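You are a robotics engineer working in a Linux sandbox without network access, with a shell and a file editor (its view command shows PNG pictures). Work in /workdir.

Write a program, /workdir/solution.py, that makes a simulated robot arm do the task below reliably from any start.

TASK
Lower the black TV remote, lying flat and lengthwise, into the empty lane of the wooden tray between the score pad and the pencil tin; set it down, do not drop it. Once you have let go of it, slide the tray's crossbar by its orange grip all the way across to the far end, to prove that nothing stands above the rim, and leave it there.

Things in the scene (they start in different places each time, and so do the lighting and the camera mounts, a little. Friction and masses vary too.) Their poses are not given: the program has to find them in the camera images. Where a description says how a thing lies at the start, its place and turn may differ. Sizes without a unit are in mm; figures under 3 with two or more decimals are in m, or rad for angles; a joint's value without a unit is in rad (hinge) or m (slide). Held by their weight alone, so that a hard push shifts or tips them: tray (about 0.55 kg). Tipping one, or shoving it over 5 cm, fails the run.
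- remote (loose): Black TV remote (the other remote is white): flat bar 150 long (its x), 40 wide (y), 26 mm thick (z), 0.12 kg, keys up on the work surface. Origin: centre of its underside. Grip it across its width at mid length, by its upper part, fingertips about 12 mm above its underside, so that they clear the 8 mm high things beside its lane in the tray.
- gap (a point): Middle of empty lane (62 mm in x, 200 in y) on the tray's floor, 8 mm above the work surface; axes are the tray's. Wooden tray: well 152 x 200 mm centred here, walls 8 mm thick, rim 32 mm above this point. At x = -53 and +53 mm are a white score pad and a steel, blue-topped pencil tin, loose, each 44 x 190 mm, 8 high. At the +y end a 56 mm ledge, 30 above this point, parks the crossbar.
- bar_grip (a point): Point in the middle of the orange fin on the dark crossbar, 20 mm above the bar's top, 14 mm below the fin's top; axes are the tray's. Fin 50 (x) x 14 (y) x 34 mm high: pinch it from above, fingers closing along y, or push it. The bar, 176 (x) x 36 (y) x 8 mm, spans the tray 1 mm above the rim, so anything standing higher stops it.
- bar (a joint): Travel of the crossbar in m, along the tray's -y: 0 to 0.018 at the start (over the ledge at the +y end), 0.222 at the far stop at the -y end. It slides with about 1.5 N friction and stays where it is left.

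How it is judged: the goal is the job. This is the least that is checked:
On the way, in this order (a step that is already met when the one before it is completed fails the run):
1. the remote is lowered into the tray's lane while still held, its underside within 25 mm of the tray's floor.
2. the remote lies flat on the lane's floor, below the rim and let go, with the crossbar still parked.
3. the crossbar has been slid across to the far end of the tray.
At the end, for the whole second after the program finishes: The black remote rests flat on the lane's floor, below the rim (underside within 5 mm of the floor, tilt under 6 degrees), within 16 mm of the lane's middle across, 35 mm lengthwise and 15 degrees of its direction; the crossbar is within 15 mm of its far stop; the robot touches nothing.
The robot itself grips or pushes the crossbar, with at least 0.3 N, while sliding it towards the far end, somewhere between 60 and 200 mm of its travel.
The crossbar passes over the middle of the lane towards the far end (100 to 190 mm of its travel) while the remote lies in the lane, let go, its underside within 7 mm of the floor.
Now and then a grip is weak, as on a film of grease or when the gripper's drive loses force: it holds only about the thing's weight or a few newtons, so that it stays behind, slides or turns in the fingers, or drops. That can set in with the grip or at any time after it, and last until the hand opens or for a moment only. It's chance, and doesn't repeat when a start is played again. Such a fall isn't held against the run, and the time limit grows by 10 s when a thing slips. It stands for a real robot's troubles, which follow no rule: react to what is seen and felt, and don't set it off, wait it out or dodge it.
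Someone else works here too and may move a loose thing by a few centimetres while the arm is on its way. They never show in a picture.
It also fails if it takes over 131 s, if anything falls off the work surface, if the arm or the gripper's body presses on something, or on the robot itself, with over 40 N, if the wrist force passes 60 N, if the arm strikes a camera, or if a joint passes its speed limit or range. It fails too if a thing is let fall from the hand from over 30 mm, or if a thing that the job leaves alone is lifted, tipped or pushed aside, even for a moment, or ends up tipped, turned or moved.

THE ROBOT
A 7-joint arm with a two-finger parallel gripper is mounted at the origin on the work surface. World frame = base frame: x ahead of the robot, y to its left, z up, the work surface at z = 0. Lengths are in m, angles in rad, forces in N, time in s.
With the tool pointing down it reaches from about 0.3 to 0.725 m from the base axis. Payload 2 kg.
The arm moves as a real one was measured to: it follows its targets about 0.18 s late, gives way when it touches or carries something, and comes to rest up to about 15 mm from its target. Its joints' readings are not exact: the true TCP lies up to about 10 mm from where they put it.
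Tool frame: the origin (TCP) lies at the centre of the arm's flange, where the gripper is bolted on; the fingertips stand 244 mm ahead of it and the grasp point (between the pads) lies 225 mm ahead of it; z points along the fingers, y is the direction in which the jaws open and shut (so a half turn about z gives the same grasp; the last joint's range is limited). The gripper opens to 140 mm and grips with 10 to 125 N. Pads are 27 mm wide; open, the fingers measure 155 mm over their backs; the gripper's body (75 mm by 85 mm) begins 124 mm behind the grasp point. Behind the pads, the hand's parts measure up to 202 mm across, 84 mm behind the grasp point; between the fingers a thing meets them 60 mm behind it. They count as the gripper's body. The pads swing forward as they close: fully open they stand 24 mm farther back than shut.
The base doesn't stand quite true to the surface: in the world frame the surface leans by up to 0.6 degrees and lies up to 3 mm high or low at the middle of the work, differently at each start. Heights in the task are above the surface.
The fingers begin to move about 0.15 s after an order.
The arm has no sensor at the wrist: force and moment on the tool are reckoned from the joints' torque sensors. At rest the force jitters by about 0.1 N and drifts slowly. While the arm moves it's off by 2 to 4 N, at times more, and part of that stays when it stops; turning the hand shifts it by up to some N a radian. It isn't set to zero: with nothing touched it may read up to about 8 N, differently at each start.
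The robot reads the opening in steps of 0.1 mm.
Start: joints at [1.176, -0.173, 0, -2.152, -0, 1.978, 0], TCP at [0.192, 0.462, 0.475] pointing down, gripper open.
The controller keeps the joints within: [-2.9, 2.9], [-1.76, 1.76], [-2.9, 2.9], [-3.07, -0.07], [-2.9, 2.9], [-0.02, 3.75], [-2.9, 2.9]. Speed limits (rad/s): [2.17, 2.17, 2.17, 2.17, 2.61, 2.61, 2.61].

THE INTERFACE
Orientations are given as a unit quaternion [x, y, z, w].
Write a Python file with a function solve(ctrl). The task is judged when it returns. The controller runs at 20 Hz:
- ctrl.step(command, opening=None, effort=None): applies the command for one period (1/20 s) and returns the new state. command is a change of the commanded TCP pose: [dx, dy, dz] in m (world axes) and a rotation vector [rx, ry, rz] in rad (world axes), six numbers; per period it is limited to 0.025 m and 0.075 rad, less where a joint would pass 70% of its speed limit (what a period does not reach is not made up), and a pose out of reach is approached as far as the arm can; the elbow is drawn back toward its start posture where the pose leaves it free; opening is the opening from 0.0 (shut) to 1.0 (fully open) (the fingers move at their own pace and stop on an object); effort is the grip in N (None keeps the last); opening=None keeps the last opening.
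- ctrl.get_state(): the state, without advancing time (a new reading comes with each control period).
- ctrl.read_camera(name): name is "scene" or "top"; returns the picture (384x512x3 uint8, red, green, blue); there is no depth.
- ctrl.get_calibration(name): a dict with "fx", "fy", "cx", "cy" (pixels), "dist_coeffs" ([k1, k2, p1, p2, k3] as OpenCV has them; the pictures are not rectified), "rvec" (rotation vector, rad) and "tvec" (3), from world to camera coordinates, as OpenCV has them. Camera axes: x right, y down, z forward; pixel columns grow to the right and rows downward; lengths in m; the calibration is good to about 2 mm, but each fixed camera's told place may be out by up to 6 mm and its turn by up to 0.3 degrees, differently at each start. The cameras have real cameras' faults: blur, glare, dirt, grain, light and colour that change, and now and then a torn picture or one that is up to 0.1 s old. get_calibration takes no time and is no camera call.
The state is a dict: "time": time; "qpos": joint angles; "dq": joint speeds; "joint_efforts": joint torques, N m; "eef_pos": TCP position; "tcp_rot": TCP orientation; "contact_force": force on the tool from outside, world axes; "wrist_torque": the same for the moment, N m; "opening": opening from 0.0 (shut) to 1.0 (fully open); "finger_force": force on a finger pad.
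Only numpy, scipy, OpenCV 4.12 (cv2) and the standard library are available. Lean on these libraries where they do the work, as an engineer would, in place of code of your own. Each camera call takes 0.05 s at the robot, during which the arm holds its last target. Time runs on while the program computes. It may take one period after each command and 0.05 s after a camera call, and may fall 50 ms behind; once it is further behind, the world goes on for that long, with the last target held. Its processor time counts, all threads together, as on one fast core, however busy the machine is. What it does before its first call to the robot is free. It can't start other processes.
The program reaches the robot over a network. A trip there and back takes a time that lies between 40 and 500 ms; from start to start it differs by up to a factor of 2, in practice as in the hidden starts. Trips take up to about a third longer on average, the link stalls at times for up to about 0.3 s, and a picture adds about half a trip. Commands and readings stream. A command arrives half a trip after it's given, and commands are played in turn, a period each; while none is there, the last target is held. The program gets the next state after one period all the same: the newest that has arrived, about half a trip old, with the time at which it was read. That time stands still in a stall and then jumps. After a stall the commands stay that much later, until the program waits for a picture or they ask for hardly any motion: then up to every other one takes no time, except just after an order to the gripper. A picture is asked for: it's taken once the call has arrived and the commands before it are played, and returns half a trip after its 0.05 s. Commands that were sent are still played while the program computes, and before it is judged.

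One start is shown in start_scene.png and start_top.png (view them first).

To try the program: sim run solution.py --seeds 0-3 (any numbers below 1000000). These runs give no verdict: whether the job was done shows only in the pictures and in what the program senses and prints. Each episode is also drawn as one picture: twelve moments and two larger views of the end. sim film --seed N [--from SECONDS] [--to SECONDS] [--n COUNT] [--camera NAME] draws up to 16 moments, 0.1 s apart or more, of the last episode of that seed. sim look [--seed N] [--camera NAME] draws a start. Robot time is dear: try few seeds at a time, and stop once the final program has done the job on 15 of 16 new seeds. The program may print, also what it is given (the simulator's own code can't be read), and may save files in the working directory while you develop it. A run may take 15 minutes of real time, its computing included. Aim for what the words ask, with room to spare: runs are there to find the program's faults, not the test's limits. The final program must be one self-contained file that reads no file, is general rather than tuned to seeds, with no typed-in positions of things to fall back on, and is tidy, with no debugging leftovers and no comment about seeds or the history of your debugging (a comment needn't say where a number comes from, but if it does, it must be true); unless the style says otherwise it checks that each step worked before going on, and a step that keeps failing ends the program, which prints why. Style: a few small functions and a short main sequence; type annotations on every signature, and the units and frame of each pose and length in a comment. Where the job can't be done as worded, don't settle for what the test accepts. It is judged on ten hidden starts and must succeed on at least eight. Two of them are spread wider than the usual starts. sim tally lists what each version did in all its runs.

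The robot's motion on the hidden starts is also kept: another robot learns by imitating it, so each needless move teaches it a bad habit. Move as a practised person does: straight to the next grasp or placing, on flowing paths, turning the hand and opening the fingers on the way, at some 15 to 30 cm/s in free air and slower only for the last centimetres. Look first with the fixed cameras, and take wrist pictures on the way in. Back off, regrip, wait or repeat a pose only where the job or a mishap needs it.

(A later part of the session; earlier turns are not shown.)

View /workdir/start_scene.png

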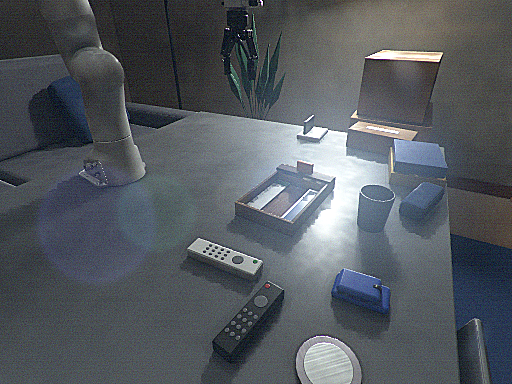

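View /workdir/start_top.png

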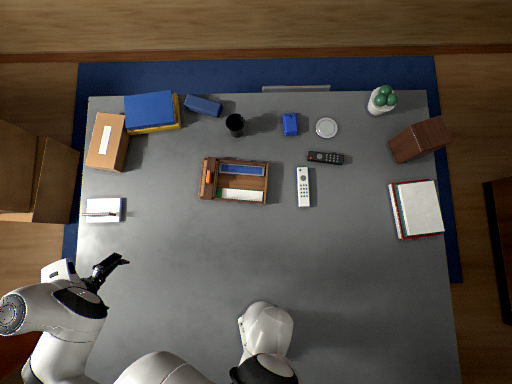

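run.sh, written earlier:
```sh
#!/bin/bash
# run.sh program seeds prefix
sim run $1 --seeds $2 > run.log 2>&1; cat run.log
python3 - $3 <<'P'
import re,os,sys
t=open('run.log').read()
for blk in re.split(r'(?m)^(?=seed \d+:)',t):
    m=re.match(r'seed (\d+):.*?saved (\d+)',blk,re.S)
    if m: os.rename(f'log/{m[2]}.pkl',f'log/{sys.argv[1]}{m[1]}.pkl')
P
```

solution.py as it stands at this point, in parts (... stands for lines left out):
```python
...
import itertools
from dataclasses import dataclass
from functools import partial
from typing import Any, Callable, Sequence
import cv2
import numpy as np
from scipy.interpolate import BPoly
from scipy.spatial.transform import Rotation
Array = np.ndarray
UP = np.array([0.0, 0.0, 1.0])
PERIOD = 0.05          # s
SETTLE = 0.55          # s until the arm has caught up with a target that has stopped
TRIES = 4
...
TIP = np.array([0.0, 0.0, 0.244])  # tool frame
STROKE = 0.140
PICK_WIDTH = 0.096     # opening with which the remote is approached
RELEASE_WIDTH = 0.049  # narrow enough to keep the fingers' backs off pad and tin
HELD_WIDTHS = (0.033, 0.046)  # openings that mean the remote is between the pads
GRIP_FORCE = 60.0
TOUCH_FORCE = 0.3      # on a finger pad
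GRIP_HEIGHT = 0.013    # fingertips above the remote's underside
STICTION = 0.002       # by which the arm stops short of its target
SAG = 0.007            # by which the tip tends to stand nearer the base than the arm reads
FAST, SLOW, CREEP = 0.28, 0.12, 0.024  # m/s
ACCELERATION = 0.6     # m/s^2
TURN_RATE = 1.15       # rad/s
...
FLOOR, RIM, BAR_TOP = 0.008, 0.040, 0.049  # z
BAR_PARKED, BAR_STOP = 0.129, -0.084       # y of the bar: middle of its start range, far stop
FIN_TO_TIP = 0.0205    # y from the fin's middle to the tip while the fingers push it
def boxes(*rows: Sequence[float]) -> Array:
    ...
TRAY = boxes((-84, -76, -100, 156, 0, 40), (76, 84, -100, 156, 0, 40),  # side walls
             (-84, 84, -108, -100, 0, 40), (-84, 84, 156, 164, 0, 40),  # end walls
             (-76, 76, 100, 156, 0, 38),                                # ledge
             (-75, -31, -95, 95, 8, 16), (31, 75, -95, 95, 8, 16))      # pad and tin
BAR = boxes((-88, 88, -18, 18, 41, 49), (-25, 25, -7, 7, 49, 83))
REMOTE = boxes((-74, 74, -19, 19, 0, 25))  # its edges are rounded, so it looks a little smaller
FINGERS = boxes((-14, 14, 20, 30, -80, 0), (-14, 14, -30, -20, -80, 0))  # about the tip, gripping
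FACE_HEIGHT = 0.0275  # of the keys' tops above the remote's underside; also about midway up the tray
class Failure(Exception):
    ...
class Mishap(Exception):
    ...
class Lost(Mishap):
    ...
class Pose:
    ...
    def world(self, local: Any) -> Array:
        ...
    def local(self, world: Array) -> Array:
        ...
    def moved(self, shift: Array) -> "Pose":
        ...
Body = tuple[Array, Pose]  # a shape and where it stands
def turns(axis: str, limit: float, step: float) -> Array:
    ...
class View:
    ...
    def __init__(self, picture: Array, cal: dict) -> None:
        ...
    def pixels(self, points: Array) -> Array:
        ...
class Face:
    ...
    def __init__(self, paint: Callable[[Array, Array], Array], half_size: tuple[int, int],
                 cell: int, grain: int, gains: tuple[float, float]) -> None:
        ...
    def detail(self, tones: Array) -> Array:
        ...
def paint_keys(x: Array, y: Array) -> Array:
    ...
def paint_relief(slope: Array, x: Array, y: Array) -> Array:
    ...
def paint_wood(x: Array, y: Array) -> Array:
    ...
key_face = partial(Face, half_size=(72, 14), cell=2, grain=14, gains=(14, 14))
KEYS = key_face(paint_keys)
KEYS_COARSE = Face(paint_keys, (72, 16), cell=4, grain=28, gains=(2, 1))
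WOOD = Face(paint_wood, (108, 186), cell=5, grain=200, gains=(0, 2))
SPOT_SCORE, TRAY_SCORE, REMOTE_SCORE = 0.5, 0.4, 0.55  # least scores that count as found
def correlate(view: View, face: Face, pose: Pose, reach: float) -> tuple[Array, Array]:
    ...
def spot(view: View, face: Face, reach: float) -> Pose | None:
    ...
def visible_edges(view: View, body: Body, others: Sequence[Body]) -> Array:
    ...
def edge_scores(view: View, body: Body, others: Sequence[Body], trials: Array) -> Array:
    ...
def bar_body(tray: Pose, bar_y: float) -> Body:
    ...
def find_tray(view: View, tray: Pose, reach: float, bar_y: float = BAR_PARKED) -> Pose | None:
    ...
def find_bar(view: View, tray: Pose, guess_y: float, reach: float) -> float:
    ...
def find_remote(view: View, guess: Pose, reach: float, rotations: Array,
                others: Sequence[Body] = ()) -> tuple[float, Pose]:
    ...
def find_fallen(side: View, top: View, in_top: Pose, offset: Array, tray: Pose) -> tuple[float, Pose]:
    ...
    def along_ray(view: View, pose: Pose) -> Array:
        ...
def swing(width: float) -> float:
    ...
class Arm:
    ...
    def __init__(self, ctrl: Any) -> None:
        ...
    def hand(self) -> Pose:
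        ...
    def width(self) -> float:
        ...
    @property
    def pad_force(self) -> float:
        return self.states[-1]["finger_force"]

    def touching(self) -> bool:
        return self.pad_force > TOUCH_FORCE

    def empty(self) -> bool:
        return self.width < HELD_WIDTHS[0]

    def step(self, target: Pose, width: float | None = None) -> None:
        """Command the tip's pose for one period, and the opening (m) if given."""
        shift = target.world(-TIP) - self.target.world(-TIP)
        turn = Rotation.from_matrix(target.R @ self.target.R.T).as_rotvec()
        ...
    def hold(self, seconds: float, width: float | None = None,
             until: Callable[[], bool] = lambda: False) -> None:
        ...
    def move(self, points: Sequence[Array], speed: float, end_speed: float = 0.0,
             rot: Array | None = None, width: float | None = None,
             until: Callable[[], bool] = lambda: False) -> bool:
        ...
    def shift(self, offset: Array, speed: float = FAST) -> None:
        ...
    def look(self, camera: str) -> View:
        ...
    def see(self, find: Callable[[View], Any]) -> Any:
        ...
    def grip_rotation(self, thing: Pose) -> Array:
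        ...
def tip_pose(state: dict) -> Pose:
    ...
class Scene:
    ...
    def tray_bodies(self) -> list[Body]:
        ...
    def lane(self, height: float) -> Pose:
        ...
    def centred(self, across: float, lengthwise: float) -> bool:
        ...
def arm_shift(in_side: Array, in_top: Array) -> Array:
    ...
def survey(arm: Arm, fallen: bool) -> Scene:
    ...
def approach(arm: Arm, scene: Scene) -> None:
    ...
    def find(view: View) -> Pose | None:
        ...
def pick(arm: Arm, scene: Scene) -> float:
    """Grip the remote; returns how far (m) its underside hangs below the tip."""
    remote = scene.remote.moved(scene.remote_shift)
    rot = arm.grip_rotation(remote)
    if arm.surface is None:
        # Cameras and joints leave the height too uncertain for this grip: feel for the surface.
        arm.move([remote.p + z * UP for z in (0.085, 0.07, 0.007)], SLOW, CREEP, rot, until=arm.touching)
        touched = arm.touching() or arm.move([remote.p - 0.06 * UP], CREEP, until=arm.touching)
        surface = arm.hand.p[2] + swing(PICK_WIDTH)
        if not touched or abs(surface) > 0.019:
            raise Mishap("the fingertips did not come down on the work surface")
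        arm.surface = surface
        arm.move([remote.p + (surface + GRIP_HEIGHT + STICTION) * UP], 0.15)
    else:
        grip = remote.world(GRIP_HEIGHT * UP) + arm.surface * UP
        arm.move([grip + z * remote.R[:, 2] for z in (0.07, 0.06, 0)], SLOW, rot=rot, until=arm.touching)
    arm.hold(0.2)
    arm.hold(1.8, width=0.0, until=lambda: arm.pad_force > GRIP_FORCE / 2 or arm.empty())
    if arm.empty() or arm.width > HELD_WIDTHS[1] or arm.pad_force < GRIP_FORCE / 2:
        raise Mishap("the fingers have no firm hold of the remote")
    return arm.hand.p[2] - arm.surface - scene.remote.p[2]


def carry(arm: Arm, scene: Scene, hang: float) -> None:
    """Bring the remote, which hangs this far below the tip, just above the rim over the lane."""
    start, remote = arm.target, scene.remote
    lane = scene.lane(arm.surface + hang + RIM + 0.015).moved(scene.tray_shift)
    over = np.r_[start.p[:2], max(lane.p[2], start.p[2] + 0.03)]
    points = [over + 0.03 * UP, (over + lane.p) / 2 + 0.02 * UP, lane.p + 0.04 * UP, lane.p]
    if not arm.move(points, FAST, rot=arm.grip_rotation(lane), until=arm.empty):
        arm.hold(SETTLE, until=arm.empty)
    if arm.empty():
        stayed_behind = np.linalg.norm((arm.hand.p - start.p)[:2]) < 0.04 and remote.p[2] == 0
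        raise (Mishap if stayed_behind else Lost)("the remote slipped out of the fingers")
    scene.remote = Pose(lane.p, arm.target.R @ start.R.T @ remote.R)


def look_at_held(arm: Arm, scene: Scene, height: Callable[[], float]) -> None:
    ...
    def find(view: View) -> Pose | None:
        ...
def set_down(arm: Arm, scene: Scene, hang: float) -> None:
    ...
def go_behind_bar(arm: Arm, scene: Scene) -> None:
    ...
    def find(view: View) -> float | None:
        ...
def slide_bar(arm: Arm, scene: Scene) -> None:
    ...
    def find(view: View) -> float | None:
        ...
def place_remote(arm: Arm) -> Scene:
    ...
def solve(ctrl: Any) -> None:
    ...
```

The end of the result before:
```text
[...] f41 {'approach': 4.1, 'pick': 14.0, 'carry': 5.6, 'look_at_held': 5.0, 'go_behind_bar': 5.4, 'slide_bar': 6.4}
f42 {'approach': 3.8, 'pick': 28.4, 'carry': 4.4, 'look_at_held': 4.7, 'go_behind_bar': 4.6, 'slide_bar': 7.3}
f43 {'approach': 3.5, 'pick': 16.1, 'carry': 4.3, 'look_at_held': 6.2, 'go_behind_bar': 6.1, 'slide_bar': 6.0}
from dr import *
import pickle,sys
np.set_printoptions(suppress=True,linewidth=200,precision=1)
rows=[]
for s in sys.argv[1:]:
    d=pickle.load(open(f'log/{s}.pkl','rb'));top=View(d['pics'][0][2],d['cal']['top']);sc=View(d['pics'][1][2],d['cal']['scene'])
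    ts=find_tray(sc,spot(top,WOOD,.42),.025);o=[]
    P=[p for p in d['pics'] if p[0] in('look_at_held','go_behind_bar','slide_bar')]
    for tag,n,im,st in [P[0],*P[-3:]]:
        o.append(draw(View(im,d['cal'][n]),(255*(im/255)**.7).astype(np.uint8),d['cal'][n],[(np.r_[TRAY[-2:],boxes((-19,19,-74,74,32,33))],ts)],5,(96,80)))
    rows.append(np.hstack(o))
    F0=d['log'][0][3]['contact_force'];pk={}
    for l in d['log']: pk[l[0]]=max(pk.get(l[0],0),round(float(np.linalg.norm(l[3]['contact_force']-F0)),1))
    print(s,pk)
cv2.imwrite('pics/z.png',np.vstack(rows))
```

```bash
cd /workdir && python3 - <<'P'
import pickle,numpy as np,glob,os
for f in sorted(glob.glob('log/*.pkl'),key=os.path.getmtime):
    try: d=pickle.load(open(f,'rb'))
    except Exception as e: continue
    if 'log' not in d: continue
    L=d['log']
    try: ff=np.array([l[3]['finger_force'] for l in L]);w=np.array([l[3]['opening']*140 for l in L]);t=np.array([l[3]['time'] for l in L]);tags=[l[0] for l in L]
    except Exception: continue
    i=np.argmax(ff>45)
    if ff[i]<45: continue
    idx=[k for k in range(i,len(L)) if tags[k] in('carry','look_at_held','set_down')]
    if not idx: continue
    lo=[k for k in idx if ff[k]<45]
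    print(os.path.basename(f),'grip at %.1f'%t[i],'min ff %.1f'%ff[idx].min(),'low:',[(round(t[k]-t[i],2),round(ff[k]),round(w[k],1)) for k in lo[:12:3]],len(lo))
P
```

View /workdir/pics/z.png

```text
b9.pkl grip at 10.0 min ff 62.0 low: [] 0
b8.pkl grip at 9.3 min ff 56.9 low: [] 0
b7.pkl grip at 10.2 min ff 59.6 low: [] 0
b6.pkl grip at 9.7 min ff 5.4 low: [(np.float64(41.68), 6, np.float64(39.7)), (np.float64(41.87), 6, np.float64(39.7)), (np.float64(42.01), 6, np.float64(39.7)), (np.float64(42.16), 5, np.float64(39.7))] 10
c6.pkl grip at 9.8 min ff 23.6 low: [(np.float64(0.19), 32, np.float64(38.2)), (np.float64(0.34), 24, np.float64(38.7)), (np.float64(0.52), 24, np.float64(38.7)), (np.float64(0.64), 24, np.float64(38.7))] 82
c7.pkl grip at 10.2 min ff 62.1 low: [] 0
c8.pkl grip at 9.5 min ff 62.3 low: [] 0
c12.pkl grip at 10.6 min ff 59.6 low: [] 0
d16.pkl grip at 9.6 min ff 62.1 low: [] 0
d13.pkl grip at 10.6 min ff 62.3 low: [] 0
d15.pkl grip at 11.4 min ff 62.2 low: [] 0
e14.pkl grip at 11.6 min ff 62.7 low: [] 0
e23.pkl grip at 9.5 min ff 63.2 low: [] 0
e22.pkl grip at 10.2 min ff 63.2 low: [] 0
e20.pkl grip at 10.4 min ff 62.7 low: [] 0
e21.pkl grip at 11.0 min ff 63.0 low: [] 0
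e25.pkl grip at 10.2 min ff 63.1 low: [] 0
e24.pkl grip at 11.4 min ff 63.2 low: [] 0
e26.pkl grip at 9.8 min ff 62.9 low: [] 0
f27.pkl grip at 9.9 min ff 0.0 low: [(np.float64(0.72), 24, np.float64(38.9)), (np.float64(0.82), 0, np.float64(50.0)), (np.float64(1.04), 0, np.float64(50.0)), (np.float64(1.17), 0, np.float64(47.7))] 68
f28.pkl grip at 11.4 min ff 0.0 low: [(np.float64(1.86), 0, np.float64(47.9)), (np.float64(2.0), 0, np.float64(40.1)), (np.float64(2.13), 0, np.float64(6.8)), (np.float64(2.32), 0, np.float64(0.0))] 12
f29.pkl grip at 11.0 min ff 0.0 low: [(np.float64(2.65), 0, np.float64(44.2)), (np.float64(2.75), 0, np.float64(50.0)), (np.float64(2.88), 0, np.float64(23.5)), (np.float64(3.1), 0, np.float64(0.0))] 89
f30.pkl grip at 12.2 min ff 0.0 low: [(np.float64(3.3), 0, np.float64(44.2)), (np.float64(4.55), 0, np.float64(0.0)), (np.float64(4.7), 0, np.float64(0.0)), (np.float64(4.85), 0, np.float64(0.0))] 91
g27.pkl grip at 10.3 min ff 0.0 low: [(np.float64(0.78), 0, np.float64(46.3)), (np.float64(0.92), 0, np.float64(50.0)), (np.float64(1.1), 0, np.float64(50.0)), (np.float64(1.22), 0, np.float64(40.1))] 67
g28.pkl grip at 11.2 min ff 0.0 low: [(np.float64(1.86), 1, np.float64(40.4)), (np.float64(2.04), 0, np.float64(38.0)), (np.float64(2.18), 0, np.float64(2.7)), (np.float64(2.32), 0, np.float64(0.0))] 104
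g29.pkl grip at 11.1 min ff 0.0 low: [(np.float64(2.65), 2, np.float64(40.3)), (np.float64(2.73), 0, np.float64(49.9)), (np.float64(2.88), 0, np.float64(27.7)), (np.float64(3.1), 0, np.float64(0.0))] 89
g31.pkl grip at 11.0 min ff 0.0 low: [(np.float64(1.88), 0, np.float64(42.3)), (np.float64(2.03), 0, np.float64(44.1)), (np.float64(2.16), 0, np.float64(11.0)), (np.float64(2.33), 0, np.float64(0.0))] 99
f40.pkl grip at 11.2 min ff 63.0 low: [] 0
f43.pkl grip at 11.0 min ff 18.3 low: [(np.float64(0.36), 19, np.float64(38.9)), (np.float64(0.49), 19, np.float64(38.9)), (np.float64(0.67), 19, np.float64(39.0)), (np.float64(0.82), 19, np.float64(38.9))] 13
f41.pkl grip at 10.0 min ff 0.0 low: [(np.float64(0.28), 27, np.float64(38.4)), (np.float64(0.43), 20, np.float64(38.8)), (np.float64(0.52), 20, np.float64(38.8)), (np.float64(0.72), 19, np.float64(38.8))] 20
f42.pkl grip at 11.4 min ff 0.0 low: [(np.float64(0.22), 21, np.float64(38.9)), (np.float64(0.41), 11, np.float64(39.4)), (np.float64(0.58), 11, np.float64(39.4)), (np.float64(0.73), 11, np.float64(39.4))] 27
```

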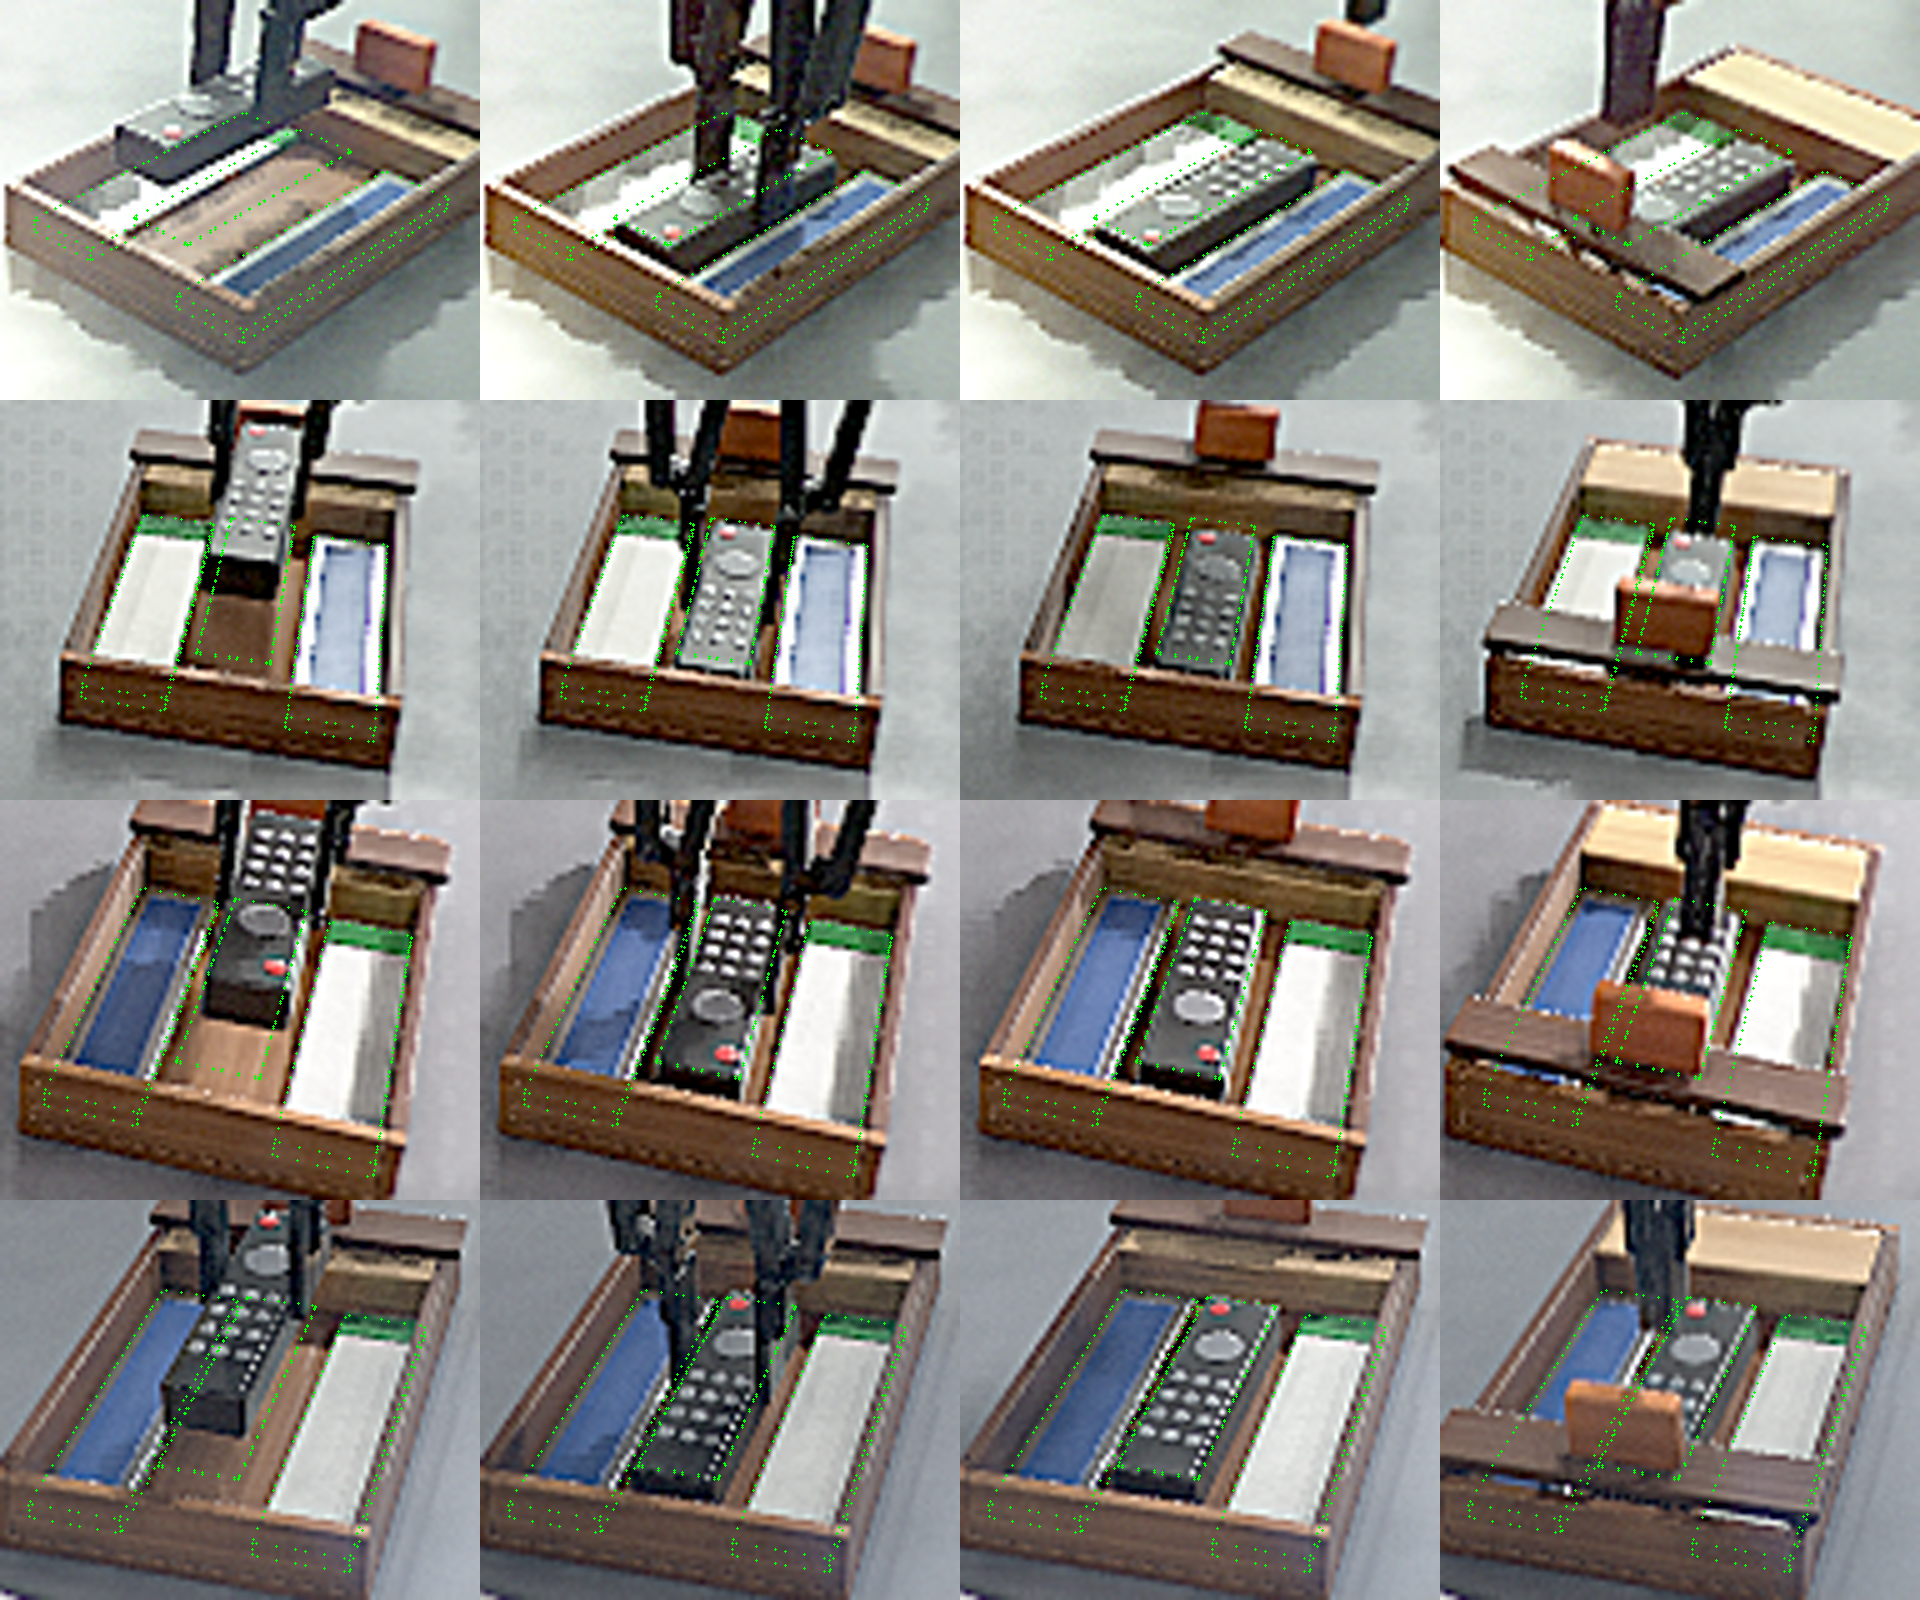

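```bash
cd /workdir && python3 - <<'P'
s=open('solution.py').read()
def rep(a,b):
    global s
    assert s.count(a)==1,(s.count(a),a)
    s=s.replace(a,b)
rep('''    def empty(self) -> bool:
''','''    def firm(self) -> bool:
        return self.pad_force > GRIP_FORCE / 2

    def empty(self) -> bool:
''')
rep('''until=lambda: arm.pad_force > GRIP_FORCE / 2 or arm.empty())
    if arm.empty() or arm.width > HELD_WIDTHS[1] or arm.pad_force < GRIP_FORCE / 2:''','''until=lambda: arm.firm() or arm.empty())
    if arm.empty() or arm.width > HELD_WIDTHS[1] or not arm.firm():''')
rep('''def carry(arm: Arm, scene: Scene, hang: float) -> None:
    """Bring the remote, which hangs this far below the tip, just above the rim over the lane."""
    start, remote''','''def put_back(arm: Arm, grip: Array) -> None:
    """Return the tip to where it gripped (m, world), unless the remote is already out of the fingers."""
    arm.hold(1.5, until=lambda: arm.empty() or arm.hand.p[2] > arm.target.p[2] - 0.008)
    if not arm.empty():
        arm.move([grip], SLOW, until=arm.empty)
        arm.hold(0.2)


def carry(arm: Arm, scene: Scene, hang: float) -> None:
    """Bring the remote, which hangs this far (m) below the tip, just above the rim over the lane."""
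    def slipping() -> bool:
        lifting_off = np.linalg.norm(arm.target.p - start.p) < 0.05
        return arm.empty() or (lifting_off and not arm.firm())

    start, remote''')
rep('''    if not arm.move(points, FAST, rot=arm.grip_rotation(lane), until=arm.empty):
        arm.hold(SETTLE, until=arm.empty)
    if arm.empty():
''','''    slipped = arm.move(points, FAST, rot=arm.grip_rotation(lane), until=slipping)
    if slipped:
        put_back(arm, start.p)
    else:
        arm.hold(SETTLE, until=arm.empty)
    if slipped or arm.empty():
''')
rep('''(Mishap if stayed_behind else Lost)("the remote slipped out of the fingers")''','''(Mishap if stayed_behind else Lost)("the grip on the remote gave way")''')
open('solution.py','w').write(s)
P
cat > weak_tail.py <<'P'

_I={'n':0,'done':False}
_st=_Rec.step
def _step(s,cmd,opening,effort):
    if not _I['done']:
        if _T['tag']=='pick' and opening==0.0: _I['n']=1
        if _I['n']:
            _I['n']+=1
            if _I['n']>LATE: effort=10.
            if opening: _I['done']=True; effort=60.
    return _st(s,cmd,opening,effort)
_Rec.step=_step
P
(cat solution.py rec_tail.py; echo "LATE=12"; cat weak_tail.py) > dev.py; ./run.sh dev.py 44-45 h
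python3 - <<'P'
import pickle,numpy as np
np.set_printoptions(suppress=True,linewidth=200,precision=1)
for f in('h44','h45'):
    d=pickle.load(open(f'/workdir/log/{f}.pkl','rb'));print(f)
    i=[l[0] for l in d['log']].index('carry')
    for tag,p,yaw,st in d['log'][i-2:i+60:3]:
        print('%.2f'%st['time'],tag,p*1e3,np.array(st['eef_pos'])*1e3,'w %.1f ff %.1f'%(st['opening']*140,st['finger_force']),np.array(st['contact_force']))
P
```

```text
seed 44: ran (25.76 s, 1.44 s of it while the program computed)
  peaks (forces smoothed over 0.04 s; joint_speed as a share of its limit): {'wrist_N': 21.44, 'joint_speed': 0.58}
  printed:
    1.1 survey [540.1 123.    0.   19.    0. ] [ 459.8 -267.2    0.   162.     0. ] [6.2 1.  0. ] [ 5.7 -1.3  0. ]
    6.5 approach [ 459.8 -267.2    0.   162.     0. ] score 1.29
    10.9 pick surface 5.1 hang 12.0 w 36.6 hand-remote [-3.  -2.8 17.1]
    14.3 held [-3.7 18.4 53. ] [109.5   0.8] score 1.36 hand-target [-8.1  0.3 -2.2] tipz 64.8 rem-hand [-1.6 16.4] tray [539.9 123.5  19. ]
    16.8 held [ 2.7 -0.5  8.1] [108.1   0.4] score 1.39 hand-target [-6.2  2.1  8. ] tipz 19.0 rem-hand [-0.5 14.5] tray [540.1 123.   18.9]
    19.8 behind bar 120.0 remote [ 2. -4.  8.] [109.1   0. ] score 1.20 tray [539.9 123.5  19.1]
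    24.1 bar at -79.5 tray [539.4 117.6  17.3]
    Done: the remote lies in the lane and the crossbar is at the far end.
    saved 574386
seed 45: ran (27.41 s, 1.62 s of it while the program computed)
  peaks (forces smoothed over 0.04 s; joint_speed as a share of its limit): {'wrist_N': 15.79, 'joint_speed': 0.35}
  printed:
    1.4 survey [607.4  90.2   0.    7.9   0. ] [ 599.8 -327.5    0.    16.5    0. ] [12.7 -4.4  0. ] [11.9 -9.   0. ]
    7.4 approach [ 599.8 -327.5    0.    16.5    0. ] score 1.16
    11.8 pick surface 8.3 hang 14.8 w 36.3 hand-remote [ 3.8  1.1 23.1]
    15.7 held [-0.4 10.5 53.8] [96.5  0.2] score 1.37 hand-target [-0.9  1.9 -1.2] tipz 68.6 rem-hand [-0.9  7.9] tray [607.5  89.7   7.7]
    18.5 held [  1.2 -10.6   8. ] [96.9 -0.6] score 1.32 hand-target [ 0.9 -1.   7.2] tipz 21.0 rem-hand [0. 0.] tray [607.6  89.2   7.5]
    21.4 behind bar 127.5 remote [  2. -10.   8.] [97.6  0. ] score 1.26 tray [607.4  90.2   7.6]
    25.8 bar at -83.0 tray [609.3  84.    6.9]
    Done: the remote lies in the lane and the crossbar is at the far end.
    saved 5694628
seed 44 drawn, picture: /workdir/pics/film_54_44.png
seed 45 drawn, picture: /workdir/pics/film_54_45.png
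2 run
h44
10.83 pick [ 465.5 -268.5  264.1] [ 466.6 -267.4  260.3] w 42.4 ff 0.7 [ 2.9 -3.6  1.1]
10.93 carry [ 465.5 -268.5  265.6] [ 466.9 -267.5  262.4] w 36.6 ff 62.9 [ 4.1 -1.7  0.9]
11.12 carry [ 466.1 -265.8  278.8] [ 466.7 -267.2  262.1] w 36.6 ff 62.9 [ 2.9 -2.3  0.1]
11.28 carry [ 469.5 -249.2  299.3] [ 466.7 -267.2  262. ] w 36.6 ff 62.9 [ 2.1 -2.7 -0.1]
11.44 carry [ 476.7 -214.3  316.2] [ 466.6 -267.3  261.9] w 36.6 ff 62.9 [ 1.5 -2.5  0.4]
11.59 carry [ 484.9 -174.4  326.2] [ 466.5 -267.3  261.8] w 36.6 ff 62.9 [ 2.2 -2.5 -0.5]
11.74 carry [ 493.2 -133.7  332.4] [ 466.8 -265.8  265.3] w 36.6 ff 62.9 [ 2.5 -3.5 -0.9]
11.89 carry [501.7 -92.8 336.4] [ 470.5 -256.1  280.7] w 36.6 ff 63.0 [ 1.2 -4.1 -0.5]
12.04 carry [510.1 -51.7 338.9] [ 480.2 -230.5  302.8] w 36.6 ff 63.0 [ 2.  -4.3 -0.4]
12.18 carry [518.6 -10.6 340.2] [ 491.9 -195.2  318.8] w 36.6 ff 63.0 [ 3.2 -4.4 -0.1]
12.32 carry [527.   30.5 340. ] [ 501.8 -153.3  327.6] w 36.6 ff 63.0 [ 3.4 -3.3 -0.1]
12.48 carry [535.1  70.  337.8] [ 510.4 -105.7  331.6] w 36.6 ff 63.0 [ 3.8 -4.9  1. ]
12.56 carry [541.4 100.2 333.1] [513.8 -85.  332.7] w 36.6 ff 63.0 [ 3.1 -4.4 -0.1]
12.71 carry [545.3 119.2 325.2] [518.9 -43.6 333.3] w 36.6 ff 63.0 [ 2.9 -5.2 -0.3]
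12.92 carry [546.3 124.1 316.3] [521.7  13.8 335. ] w 36.6 ff 63.0 [ 2.1 -2.9 -0.5]
13.06 carry [546.3 124.1 316.1] [524.5  51.7 337.7] w 36.6 ff 63.0 [ 1.1 -4.1 -0.7]
13.24 carry [546.3 124.1 316.1] [530.3  92.8 335.5] w 36.6 ff 63.0 [ 1.5 -3.9  0.9]
13.37 carry [546.3 124.1 316.1] [534.  111.4 329.5] w 36.6 ff 63.0 [ 0.8 -2.8  0.1]
14.40 look_at_held [546.3 124.1 316.1] [541.5 121.8 313.8] w 36.6 ff 63.0 [ 0.6 -3.9  0.7]
14.57 look_at_held [550.2 117.4 311.5] [541.5 121.7 313.8] w 36.6 ff 63.0 [ 0.6 -3.9  0.9]
14.67 look_at_held [554.7 109.8 296.1] [541.5 121.7 313.8] w 36.6 ff 63.0 [ 0.7 -3.5  0.7]
h45
11.77 pick [ 611.8 -336.5  267.3] [ 612.1 -335.1  265.4] w 38.6 ff 23.6 [-4.3  1.1 24.4]
11.93 carry [ 611.8 -336.5  268.8] [ 612.2 -334.9  267. ] w 36.3 ff 62.7 [ 0.8 -4.  -4.1]
12.08 carry [ 611.8 -333.8  281.9] [ 612.1 -334.8  266.7] w 36.3 ff 62.7 [ 1.8 -4.1 -3.7]
12.19 carry [ 612.1 -317.1  302.7] [ 612.1 -334.8  266.6] w 36.3 ff 62.7 [ 1.5 -4.  -3.8]
12.33 carry [ 612.7 -287.5  318. ] [ 612.1 -334.8  266.5] w 36.3 ff 62.7 [ 1.6 -3.8 -3.6]
12.53 carry [ 613.4 -255.5  327.4] [ 612.  -334.8  266.4] w 36.3 ff 62.7 [ 1.8 -4.  -4.2]
12.67 carry [ 614.  -222.7  333.7] [ 612.1 -334.8  266.4] w 36.3 ff 62.7 [ 1.2 -4.1 -3.9]
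12.79 carry [ 614.7 -189.6  338.2] [ 612.3 -333.8  269.1] w 36.3 ff 62.7 [ 1.7 -4.  -4.5]
12.91 carry [ 615.3 -156.3  341.5] [ 613.9 -329.   279.5] w 36.3 ff 62.7 [ 0.8 -5.8 -4.3]
13.06 carry [ 616.  -122.9  343.8] [ 619.5 -312.2  301.7] w 36.3 ff 62.7 [ 0.9 -4.2 -1.5]
13.28 carry [616.7 -89.6 345.3] [ 626.7 -263.6  325.2] w 36.3 ff 62.7 [ 0.4 -5.4 -2.9]
13.43 carry [617.3 -56.1 346.1] [ 628.7 -226.7  331.2] w 36.3 ff 62.7 [ 1.6 -4.4 -3.2]
13.52 carry [618.  -22.7 346.1] [ 629.  -206.9  333.3] w 36.3 ff 62.7 [ 2.  -3.8 -3.6]
13.57 carry [618.7  10.7 345. ] [ 629.  -195.3  334.4] w 36.3 ff 62.7 [ 0.8 -4.5 -4.1]
13.72 carry [619.3  44.  342. ] [ 628.6 -161.7  337.7] w 36.3 ff 62.6 [ 1.2 -2.4 -2.8]
13.99 carry [619.9  70.5 336.2] [628.1 -99.8 342. ] w 36.3 ff 62.6 [ 0.7 -3.4 -1.7]
14.14 carry [620.1  84.4 327. ] [627.8 -65.7 343. ] w 36.3 ff 62.6 [ 0.6 -3.  -1.7]
14.33 carry [620.2  85.8 322.1] [627.4 -22.4 343. ] w 36.3 ff 62.6 [ 1.1 -3.  -3.3]
14.47 carry [620.2  85.8 322.1] [626.8   9.3 342.3] w 36.3 ff 62.6 [ 1.5 -2.5 -3.8]
14.58 carry [620.2  85.8 322.1] [625.6  33.3 341.8] w 36.3 ff 62.6 [ 0.3 -1.5 -2.4]
14.73 carry [620.2  85.8 322.1] [622.9  63.5 340.4] w 36.3 ff 62.6 [-1.4 -2.7 -2.6]
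```

```bash
cd /workdir && cat > weak_tail.py <<'P'

_I={'n':0,'done':False,'c':0}
_st=_Rec.step
def _step(s,cmd,opening,effort):
    if not _I['done']:
        if _T['tag']=='pick' and opening==0.0: _I['n']=1
        if _I['n']:
            _I['n']+=1
            if _T['tag']=='carry': _I['c']+=1
            if opening: _I['done']=True
            elif MODE=='open':
                if _I['n']==13: opening=.0415/.14
                if _I['c']==9: opening=0.
    st=_st(s,cmd,opening,effort)
    if MODE=='fake' and not _I['done'] and _I['c']>=6: st=dict(st,finger_force=min(15,st['finger_force']))
    return st
_Rec.step=_step
P
(cat solution.py rec_tail.py; echo "MODE='fake'"; cat weak_tail.py) > dev.py; ./run.sh dev.py 46 h
(cat solution.py rec_tail.py; echo "MODE='open'"; cat weak_tail.py) > dev.py; ./run.sh dev.py 47 h
python3 - <<'P'
import pickle,numpy as np
np.set_printoptions(suppress=True,linewidth=200,precision=1)
for f in('h46','h47'):
    d=pickle.load(open(f'/workdir/log/{f}.pkl','rb'));print(f)
    i=[l[0] for l in d['log']].index('carry')
    for tag,p,yaw,st in d['log'][i-2:i+72:3]:
        print('%.2f'%st['time'],tag,p*1e3,np.array(st['eef_pos'])*1e3,'w %.1f ff %.1f'%(st['opening']*140,st['finger_force']),np.array(st['contact_force']))
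P
```

```text
seed 46: ran (34.31 s, 1.83 s of it while the program computed)
  peaks (forces smoothed over 0.04 s; joint_speed as a share of its limit): {'wrist_N': 18.65, 'joint_speed': 0.42}
  printed:
    1.6 survey [588.   20.    0.  -14.9   0. ] [ 483.  -370.7    0.    42.     0. ] [5.  2.3 0. ] [ 4.1 -4.2  0. ]
    7.5 approach [ 483.  -370.7    0.    42.     0. ] score 1.52
    12.0 pick surface 7.4 hang 13.5 w 36.4 hand-remote [ 4.  -1.3 20.8]
    Mishap: the grip on the remote gave way.
    16.3 approach [ 478.9 -368.9    0.    40.     0. ] score 1.49
    18.7 pick surface 7.4 hang 14.6 w 36.3 hand-remote [ 2.2  5.2 21.9]
    22.5 held [-8.3  1.6 53.5] [75.5  0.4] score 1.38 hand-target [-7.6  1.6 -1.5] tipz 68.1 rem-hand [0.5 1.9] tray [588.5  19.8 -14.9]
    25.0 held [ 3.4 -6.3  8. ] [75.3 -0. ] score 1.31 hand-target [-6.3  1.   5.8] tipz 19.3 rem-hand [ 0.9 -4.4] tray [588.5  19.8 -14.8]
    28.0 behind bar 128.5 remote [ 4. -6.  8.] [75.2  0. ] score 1.63 tray [588.5  19.8 -14.8]
    32.7 bar at -80.0 tray [587.5  16.  -15.3]
    Done: the remote lies in the lane and the crossbar is at the far end.
    saved 8387381
seed 46 drawn, picture: /workdir/pics/film_55_46.png
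1 run
seed 47: ran (29.95 s, 1.7 s of it while the program computed)
  peaks (forces smoothed over 0.04 s; joint_speed as a share of its limit): {'wrist_N': 19.51, 'joint_speed': 0.27}
  printed:
    1.2 survey [622.5 198.4   0.    5.3   0. ] [ 511.8 -107.     0.    66.     0. ] [9.9 9.  0. ] [12.1  3.   0. ]
    5.9 approach [ 511.8 -107.     0.    66.     0. ] score 1.56
    10.2 pick surface 3.0 hang 12.4 w 36.6 hand-remote [ 3.7 -2.1 15.5]
    Mishap: the grip on the remote gave way.
    13.5 approach [ 515.5 -108.6    0.    66.     0. ] score 1.45
    15.9 pick surface 3.0 hang 14.1 w 36.4 hand-remote [ 3.3  3.8 17.2]
    18.9 held [-3.8  1.5 53. ] [94.6  0.5] score 1.54 hand-target [-3.9  0.7 -2. ] tipz 67.1 rem-hand [-0.2  2. ] tray [622.3 200.    5.5]
    21.2 held [-1.7 -7.9  8. ] [94.5 -0.6] score 1.62 hand-target [-5.3 -2.8  7.4] tipz 20.5 rem-hand [ 0.2 -2. ] tray [622.3 200.5   5.3]
    24.0 behind bar 127.0 remote [-2. -8.  8.] [95.8  0. ] score 1.44 tray [622.3 200.5   5.8]
    28.4 bar at -79.5 tray [623.2 196.7   5.7]
    Done: the remote lies in the lane and the crossbar is at the far end.
    saved 12185977
seed 47 drawn, picture: /workdir/pics/film_56_47.png
1 run
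h46
11.94 pick [ 487.2 -374.9  266.4] [ 487.7 -373.5  263. ] w 38.7 ff 24.6 [-0.9  1.2 30.1]
12.09 carry [ 487.2 -374.8  267.9] [ 487.9 -373.7  265. ] w 36.4 ff 63.0 [ 1.1 -1.3 -1.3]
12.28 carry [ 487.9 -372.3  281. ] [ 487.9 -373.5  264.6] w 36.4 ff 63.0 [ 1.8 -0.4 -1.7]
12.35 carry [ 490.2 -363.6  294.8] [ 487.9 -373.5  264.5] w 36.4 ff 63.0 [ 2.1 -0.7 -2.6]
12.50 carry [ 490.2 -363.6  294.8] [ 487.9 -373.4  264.3] w 36.4 ff 63.0 [ 2.2 -0.9 -1.2]
12.64 carry [ 490.2 -363.6  294.8] [ 487.8 -373.5  264.2] w 36.4 ff 63.0 [ 2.  -1.2 -0.1]
12.79 carry [ 490.2 -363.6  294.8] [ 487.8 -373.4  264. ] w 36.4 ff 63.0 [ 2.2 -1.4 -0.4]
13.02 carry [ 490.2 -363.6  294.8] [ 489.  -370.9  270.5] w 36.4 ff 63.0 [ 1.7 -1.6 -1.4]
13.17 carry [ 490.2 -363.6  294.8] [ 491.9 -365.1  284.6] w 36.4 ff 63.0 [ 1.8  0.8 -0.4]
13.30 carry [ 490.  -364.2  293.4] [ 492.9 -363.   291.2] w 36.4 ff 63.0 [ 1.2 -0.3  2. ]
13.44 carry [ 488.7 -369.1  280.9] [ 492.8 -362.9  291.7] w 36.4 ff 63.0 [ 0.2 -1.7  1.4]
13.57 carry [ 487.4 -374.1  268.2] [ 492.5 -363.3  291.6] w 36.4 ff 63.0 [ 1.3 -1.9  0.5]
13.72 carry [ 487.2 -374.9  266.4] [ 492.3 -363.5  291.5] w 36.4 ff 63.0 [ 1.8 -1.9 -0.1]
13.90 carry [ 487.2 -374.9  266.4] [ 492.3 -363.4  291.5] w 36.4 ff 63.0 [ 2.1 -1.6 -0.2]
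14.07 carry [ 487.2 -374.9  266.4] [ 492.  -363.8  291.4] w 36.4 ff 63.0 [ 1.8 -1.1  0.9]
14.22 approach [ 487.2 -374.9  266.4] [ 490.6 -365.4  288.9] w 36.4 ff 63.0 [ 3.6 -0.7  2.2]
14.32 approach [ 487.1 -374.8  275.4] [ 488.7 -368.   281.9] w 36.4 ff 63.0 [2.7 1.1 2.3]
14.47 approach [ 486.  -374.1  297.8] [ 486.5 -371.8  269.8] w 36.4 ff 63.0 [ 1.1 -0.2 -0.6]
14.65 approach [ 479.6 -370.   328. ] [ 486.1 -372.6  264.3] w 36.4 ff 63.0 [ 2.5 -0.9 -0.1]
14.82 approach [ 463.5 -359.7  335.6] [ 486.8 -372.1  264.4] w 71.3 ff 0.0 [ 0.6 -0.7  2.2]
14.96 approach [ 454.3 -353.8  329.6] [ 487.  -371.9  264.5] w 95.9 ff 0.0 [ 0.8 -1.   2.7]
14.96 approach [ 453.5 -353.3  329. ] [ 487.  -371.9  264.5] w 95.9 ff 0.0 [ 0.8 -1.   2.7]
16.62 pick [ 457.2 -355.8  329.6] [ 460.6 -356.7  327.1] w 96.0 ff 0.0 [ 0.9 -0.9  1.6]
16.73 pick [ 470.8 -364.9  329.5] [ 460.6 -356.7  327.1] w 96.0 ff 0.0 [ 0.9 -1.   1.6]
16.87 pick [ 480.6 -371.5  317.2] [ 460.6 -356.7  327.1] w 96.0 ff 0.0 [ 0.8 -0.8  1.4]
h47
10.07 pick [ 523.9 -104.   262. ] [ 524.8 -103.2  257.9] w 48.7 ff 0.0 [-3.2 -0.5  0.3]
10.28 carry [ 523.9 -104.   263.5] [ 524.9 -103.4  259.8] w 36.6 ff 63.2 [-2.   0.5 -1.7]
10.44 carry [ 524.6 -101.9  276.8] [ 524.8 -103.3  259.7] w 39.0 ff 22.7 [-1.4  0.9 -0.7]
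10.58 carry [525.6 -99.1 283.7] [ 524.8 -103.4  259.5] w 41.5 ff 0.0 [-1.7  0.2  0.6]
10.71 carry [525.6 -99.1 283.7] [ 524.8 -103.5  259.5] w 41.5 ff 0.0 [-1.7  0.1  0.6]
10.86 carry [525.6 -99.1 283.7] [ 524.7 -103.5  259.4] w 41.5 ff 0.0 [-1.3  0.7  0.3]
10.99 carry [525.6 -99.1 283.7] [ 525.2 -102.5  263.4] w 41.5 ff 0.1 [-2.2  0.4 -0.8]
11.07 carry [525.6 -99.1 283.7] [ 526.1 -100.8  268.9] w 41.5 ff 0.0 [-1.2 -0.1  0.3]
11.32 carry [525.6 -99.1 283.7] [526.7 -97.8 280.1] w 19.2 ff 0.0 [-3.5 -0.9 -0.1]
11.49 carry [525.5 -99.5 282.2] [526.5 -98.4 280.1] w 0.0 ff 0.0 [-2.5  0.5  0.8]
11.57 carry [525.5 -99.5 282.2] [526.4 -98.7 280. ] w 0.0 ff 0.0 [-2.4  1.   0.7]
11.75 carry [525.5 -99.5 282.2] [526.4 -98.7 280. ] w 0.0 ff 0.0 [-2.4  0.3  0.3]
11.90 approach [525.5 -99.5 282.2] [526.4 -98.6 280. ] w 0.0 ff 0.0 [-2.6  0.6  0.3]
12.09 approach [525.4 -99.4 291.2] [526.4 -98.9 279.9] w 0.0 ff 0.0 [-2.4  1.3  0.7]
12.22 approach [524.3 -97.8 313.6] [526.3 -99.  279.9] w 7.9 ff 0.0 [-2.4  1.6  0.5]
12.35 approach [516.9 -87.3 337.3] [526.3 -99.  279.9] w 41.1 ff 0.0 [-2.4  1.4  0.9]
12.47 approach [507.2 -73.6 332.5] [526.3 -98.9 279.9] w 70.3 ff 0.0 [-2.9  1.3  1.4]
12.66 approach [504.1 -69.3 329. ] [526.3 -98.8 282. ] w 96.0 ff 0.0 [-2.9 -1.4 -0.8]
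13.74 pick [504.1 -69.3 329. ] [511.5 -71.2 327.6] w 96.0 ff 0.0 [-3.  -0.6  1.5]
13.86 pick [509.  -76.8 329. ] [511.5 -71.2 327.6] w 96.0 ff 0.0 [-3.  -1.2  1.4]
14.03 pick [518.6 -91.8 326.5] [511.5 -71.2 327.6] w 96.0 ff 0.0 [-2.7 -0.9  1.9]
14.17 pick [ 525.3 -102.3  314.5] [511.5 -71.2 327.6] w 96.0 ff 0.0 [-2.5 -1.1  1.7]
14.32 pick [ 527.1 -105.1  296.8] [511.6 -72.  327.7] w 96.0 ff 0.0 [-3.  -0.1  1.3]
14.47 pick [ 527.5 -105.6  278.8] [511.6 -78.9 328.3] w 96.0 ff 0.0 [-2.6  0.8  0.7]
14.65 pick [ 527.5 -105.7  263.7] [515.6 -93.1 324.3] w 96.0 ff 0.0 [-2.1  0.1  0.9]
```

```bash
cd /workdir && sed -i 's/arm.hand.p\[2\] > arm.target.p\[2\] - 0.008)/arm.hand.p[2] > arm.target.p[2] - 0.006)/' solution.py && awk 'length>110' solution.py; python3 - <<'P'
import ast
t=ast.parse(open('/workdir/solution.py').read())
for n in ast.walk(t):
    if isinstance(n,ast.FunctionDef):
        if n.returns is None or any(a.annotation is None for a in n.args.args if a.arg!='self'): print('unannotated',n.name)
P
grep -niE 'seed|debug|todo|pickle|open\(' solution.py; md5sum solution.py; sim run solution.py --seeds 100-103
```

```text
e160d1ac62523e6fdb9c8b499470a593  solution.py
seed 100: ran (24.87 s, 1.61 s of it while the program computed)
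  peaks (forces smoothed over 0.04 s; joint_speed as a share of its limit): {'wrist_N': 22.65, 'joint_speed': 0.34}
  printed:
    Done: the remote lies in the lane and the crossbar is at the far end.
seed 101: ran (27.4 s, 1.6 s of it while the program computed)
  peaks (forces smoothed over 0.04 s; joint_speed as a share of its limit): {'wrist_N': 23.04, 'joint_speed': 0.37}
  printed:
    Done: the remote lies in the lane and the crossbar is at the far end.
seed 102: ran (26.55 s, 1.63 s of it while the program computed)
  peaks (forces smoothed over 0.04 s; joint_speed as a share of its limit): {'wrist_N': 18.66, 'joint_speed': 0.35}; upsets: ['remote was moved 26 mm at 5.7 s']
  printed:
    Done: the remote lies in the lane and the crossbar is at the far end.
seed 103: ran (24.74 s, 1.64 s of it while the program computed)
  peaks (forces smoothed over 0.04 s; joint_speed as a share of its limit): {'wrist_N': 16.49, 'joint_speed': 0.34}; upsets: ['remote was moved 18 mm at 5.3 s']
  printed:
    Done: the remote lies in the lane and the crossbar is at the far end.
seed 100 drawn, picture: /workdir/pics/film_60_100.png
seed 101 drawn, picture: /workdir/pics/film_60_101.png
seed 102 drawn, picture: /workdir/pics/film_60_102.png
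seed 103 drawn, picture: /workdir/pics/film_60_103.png
4 run
```

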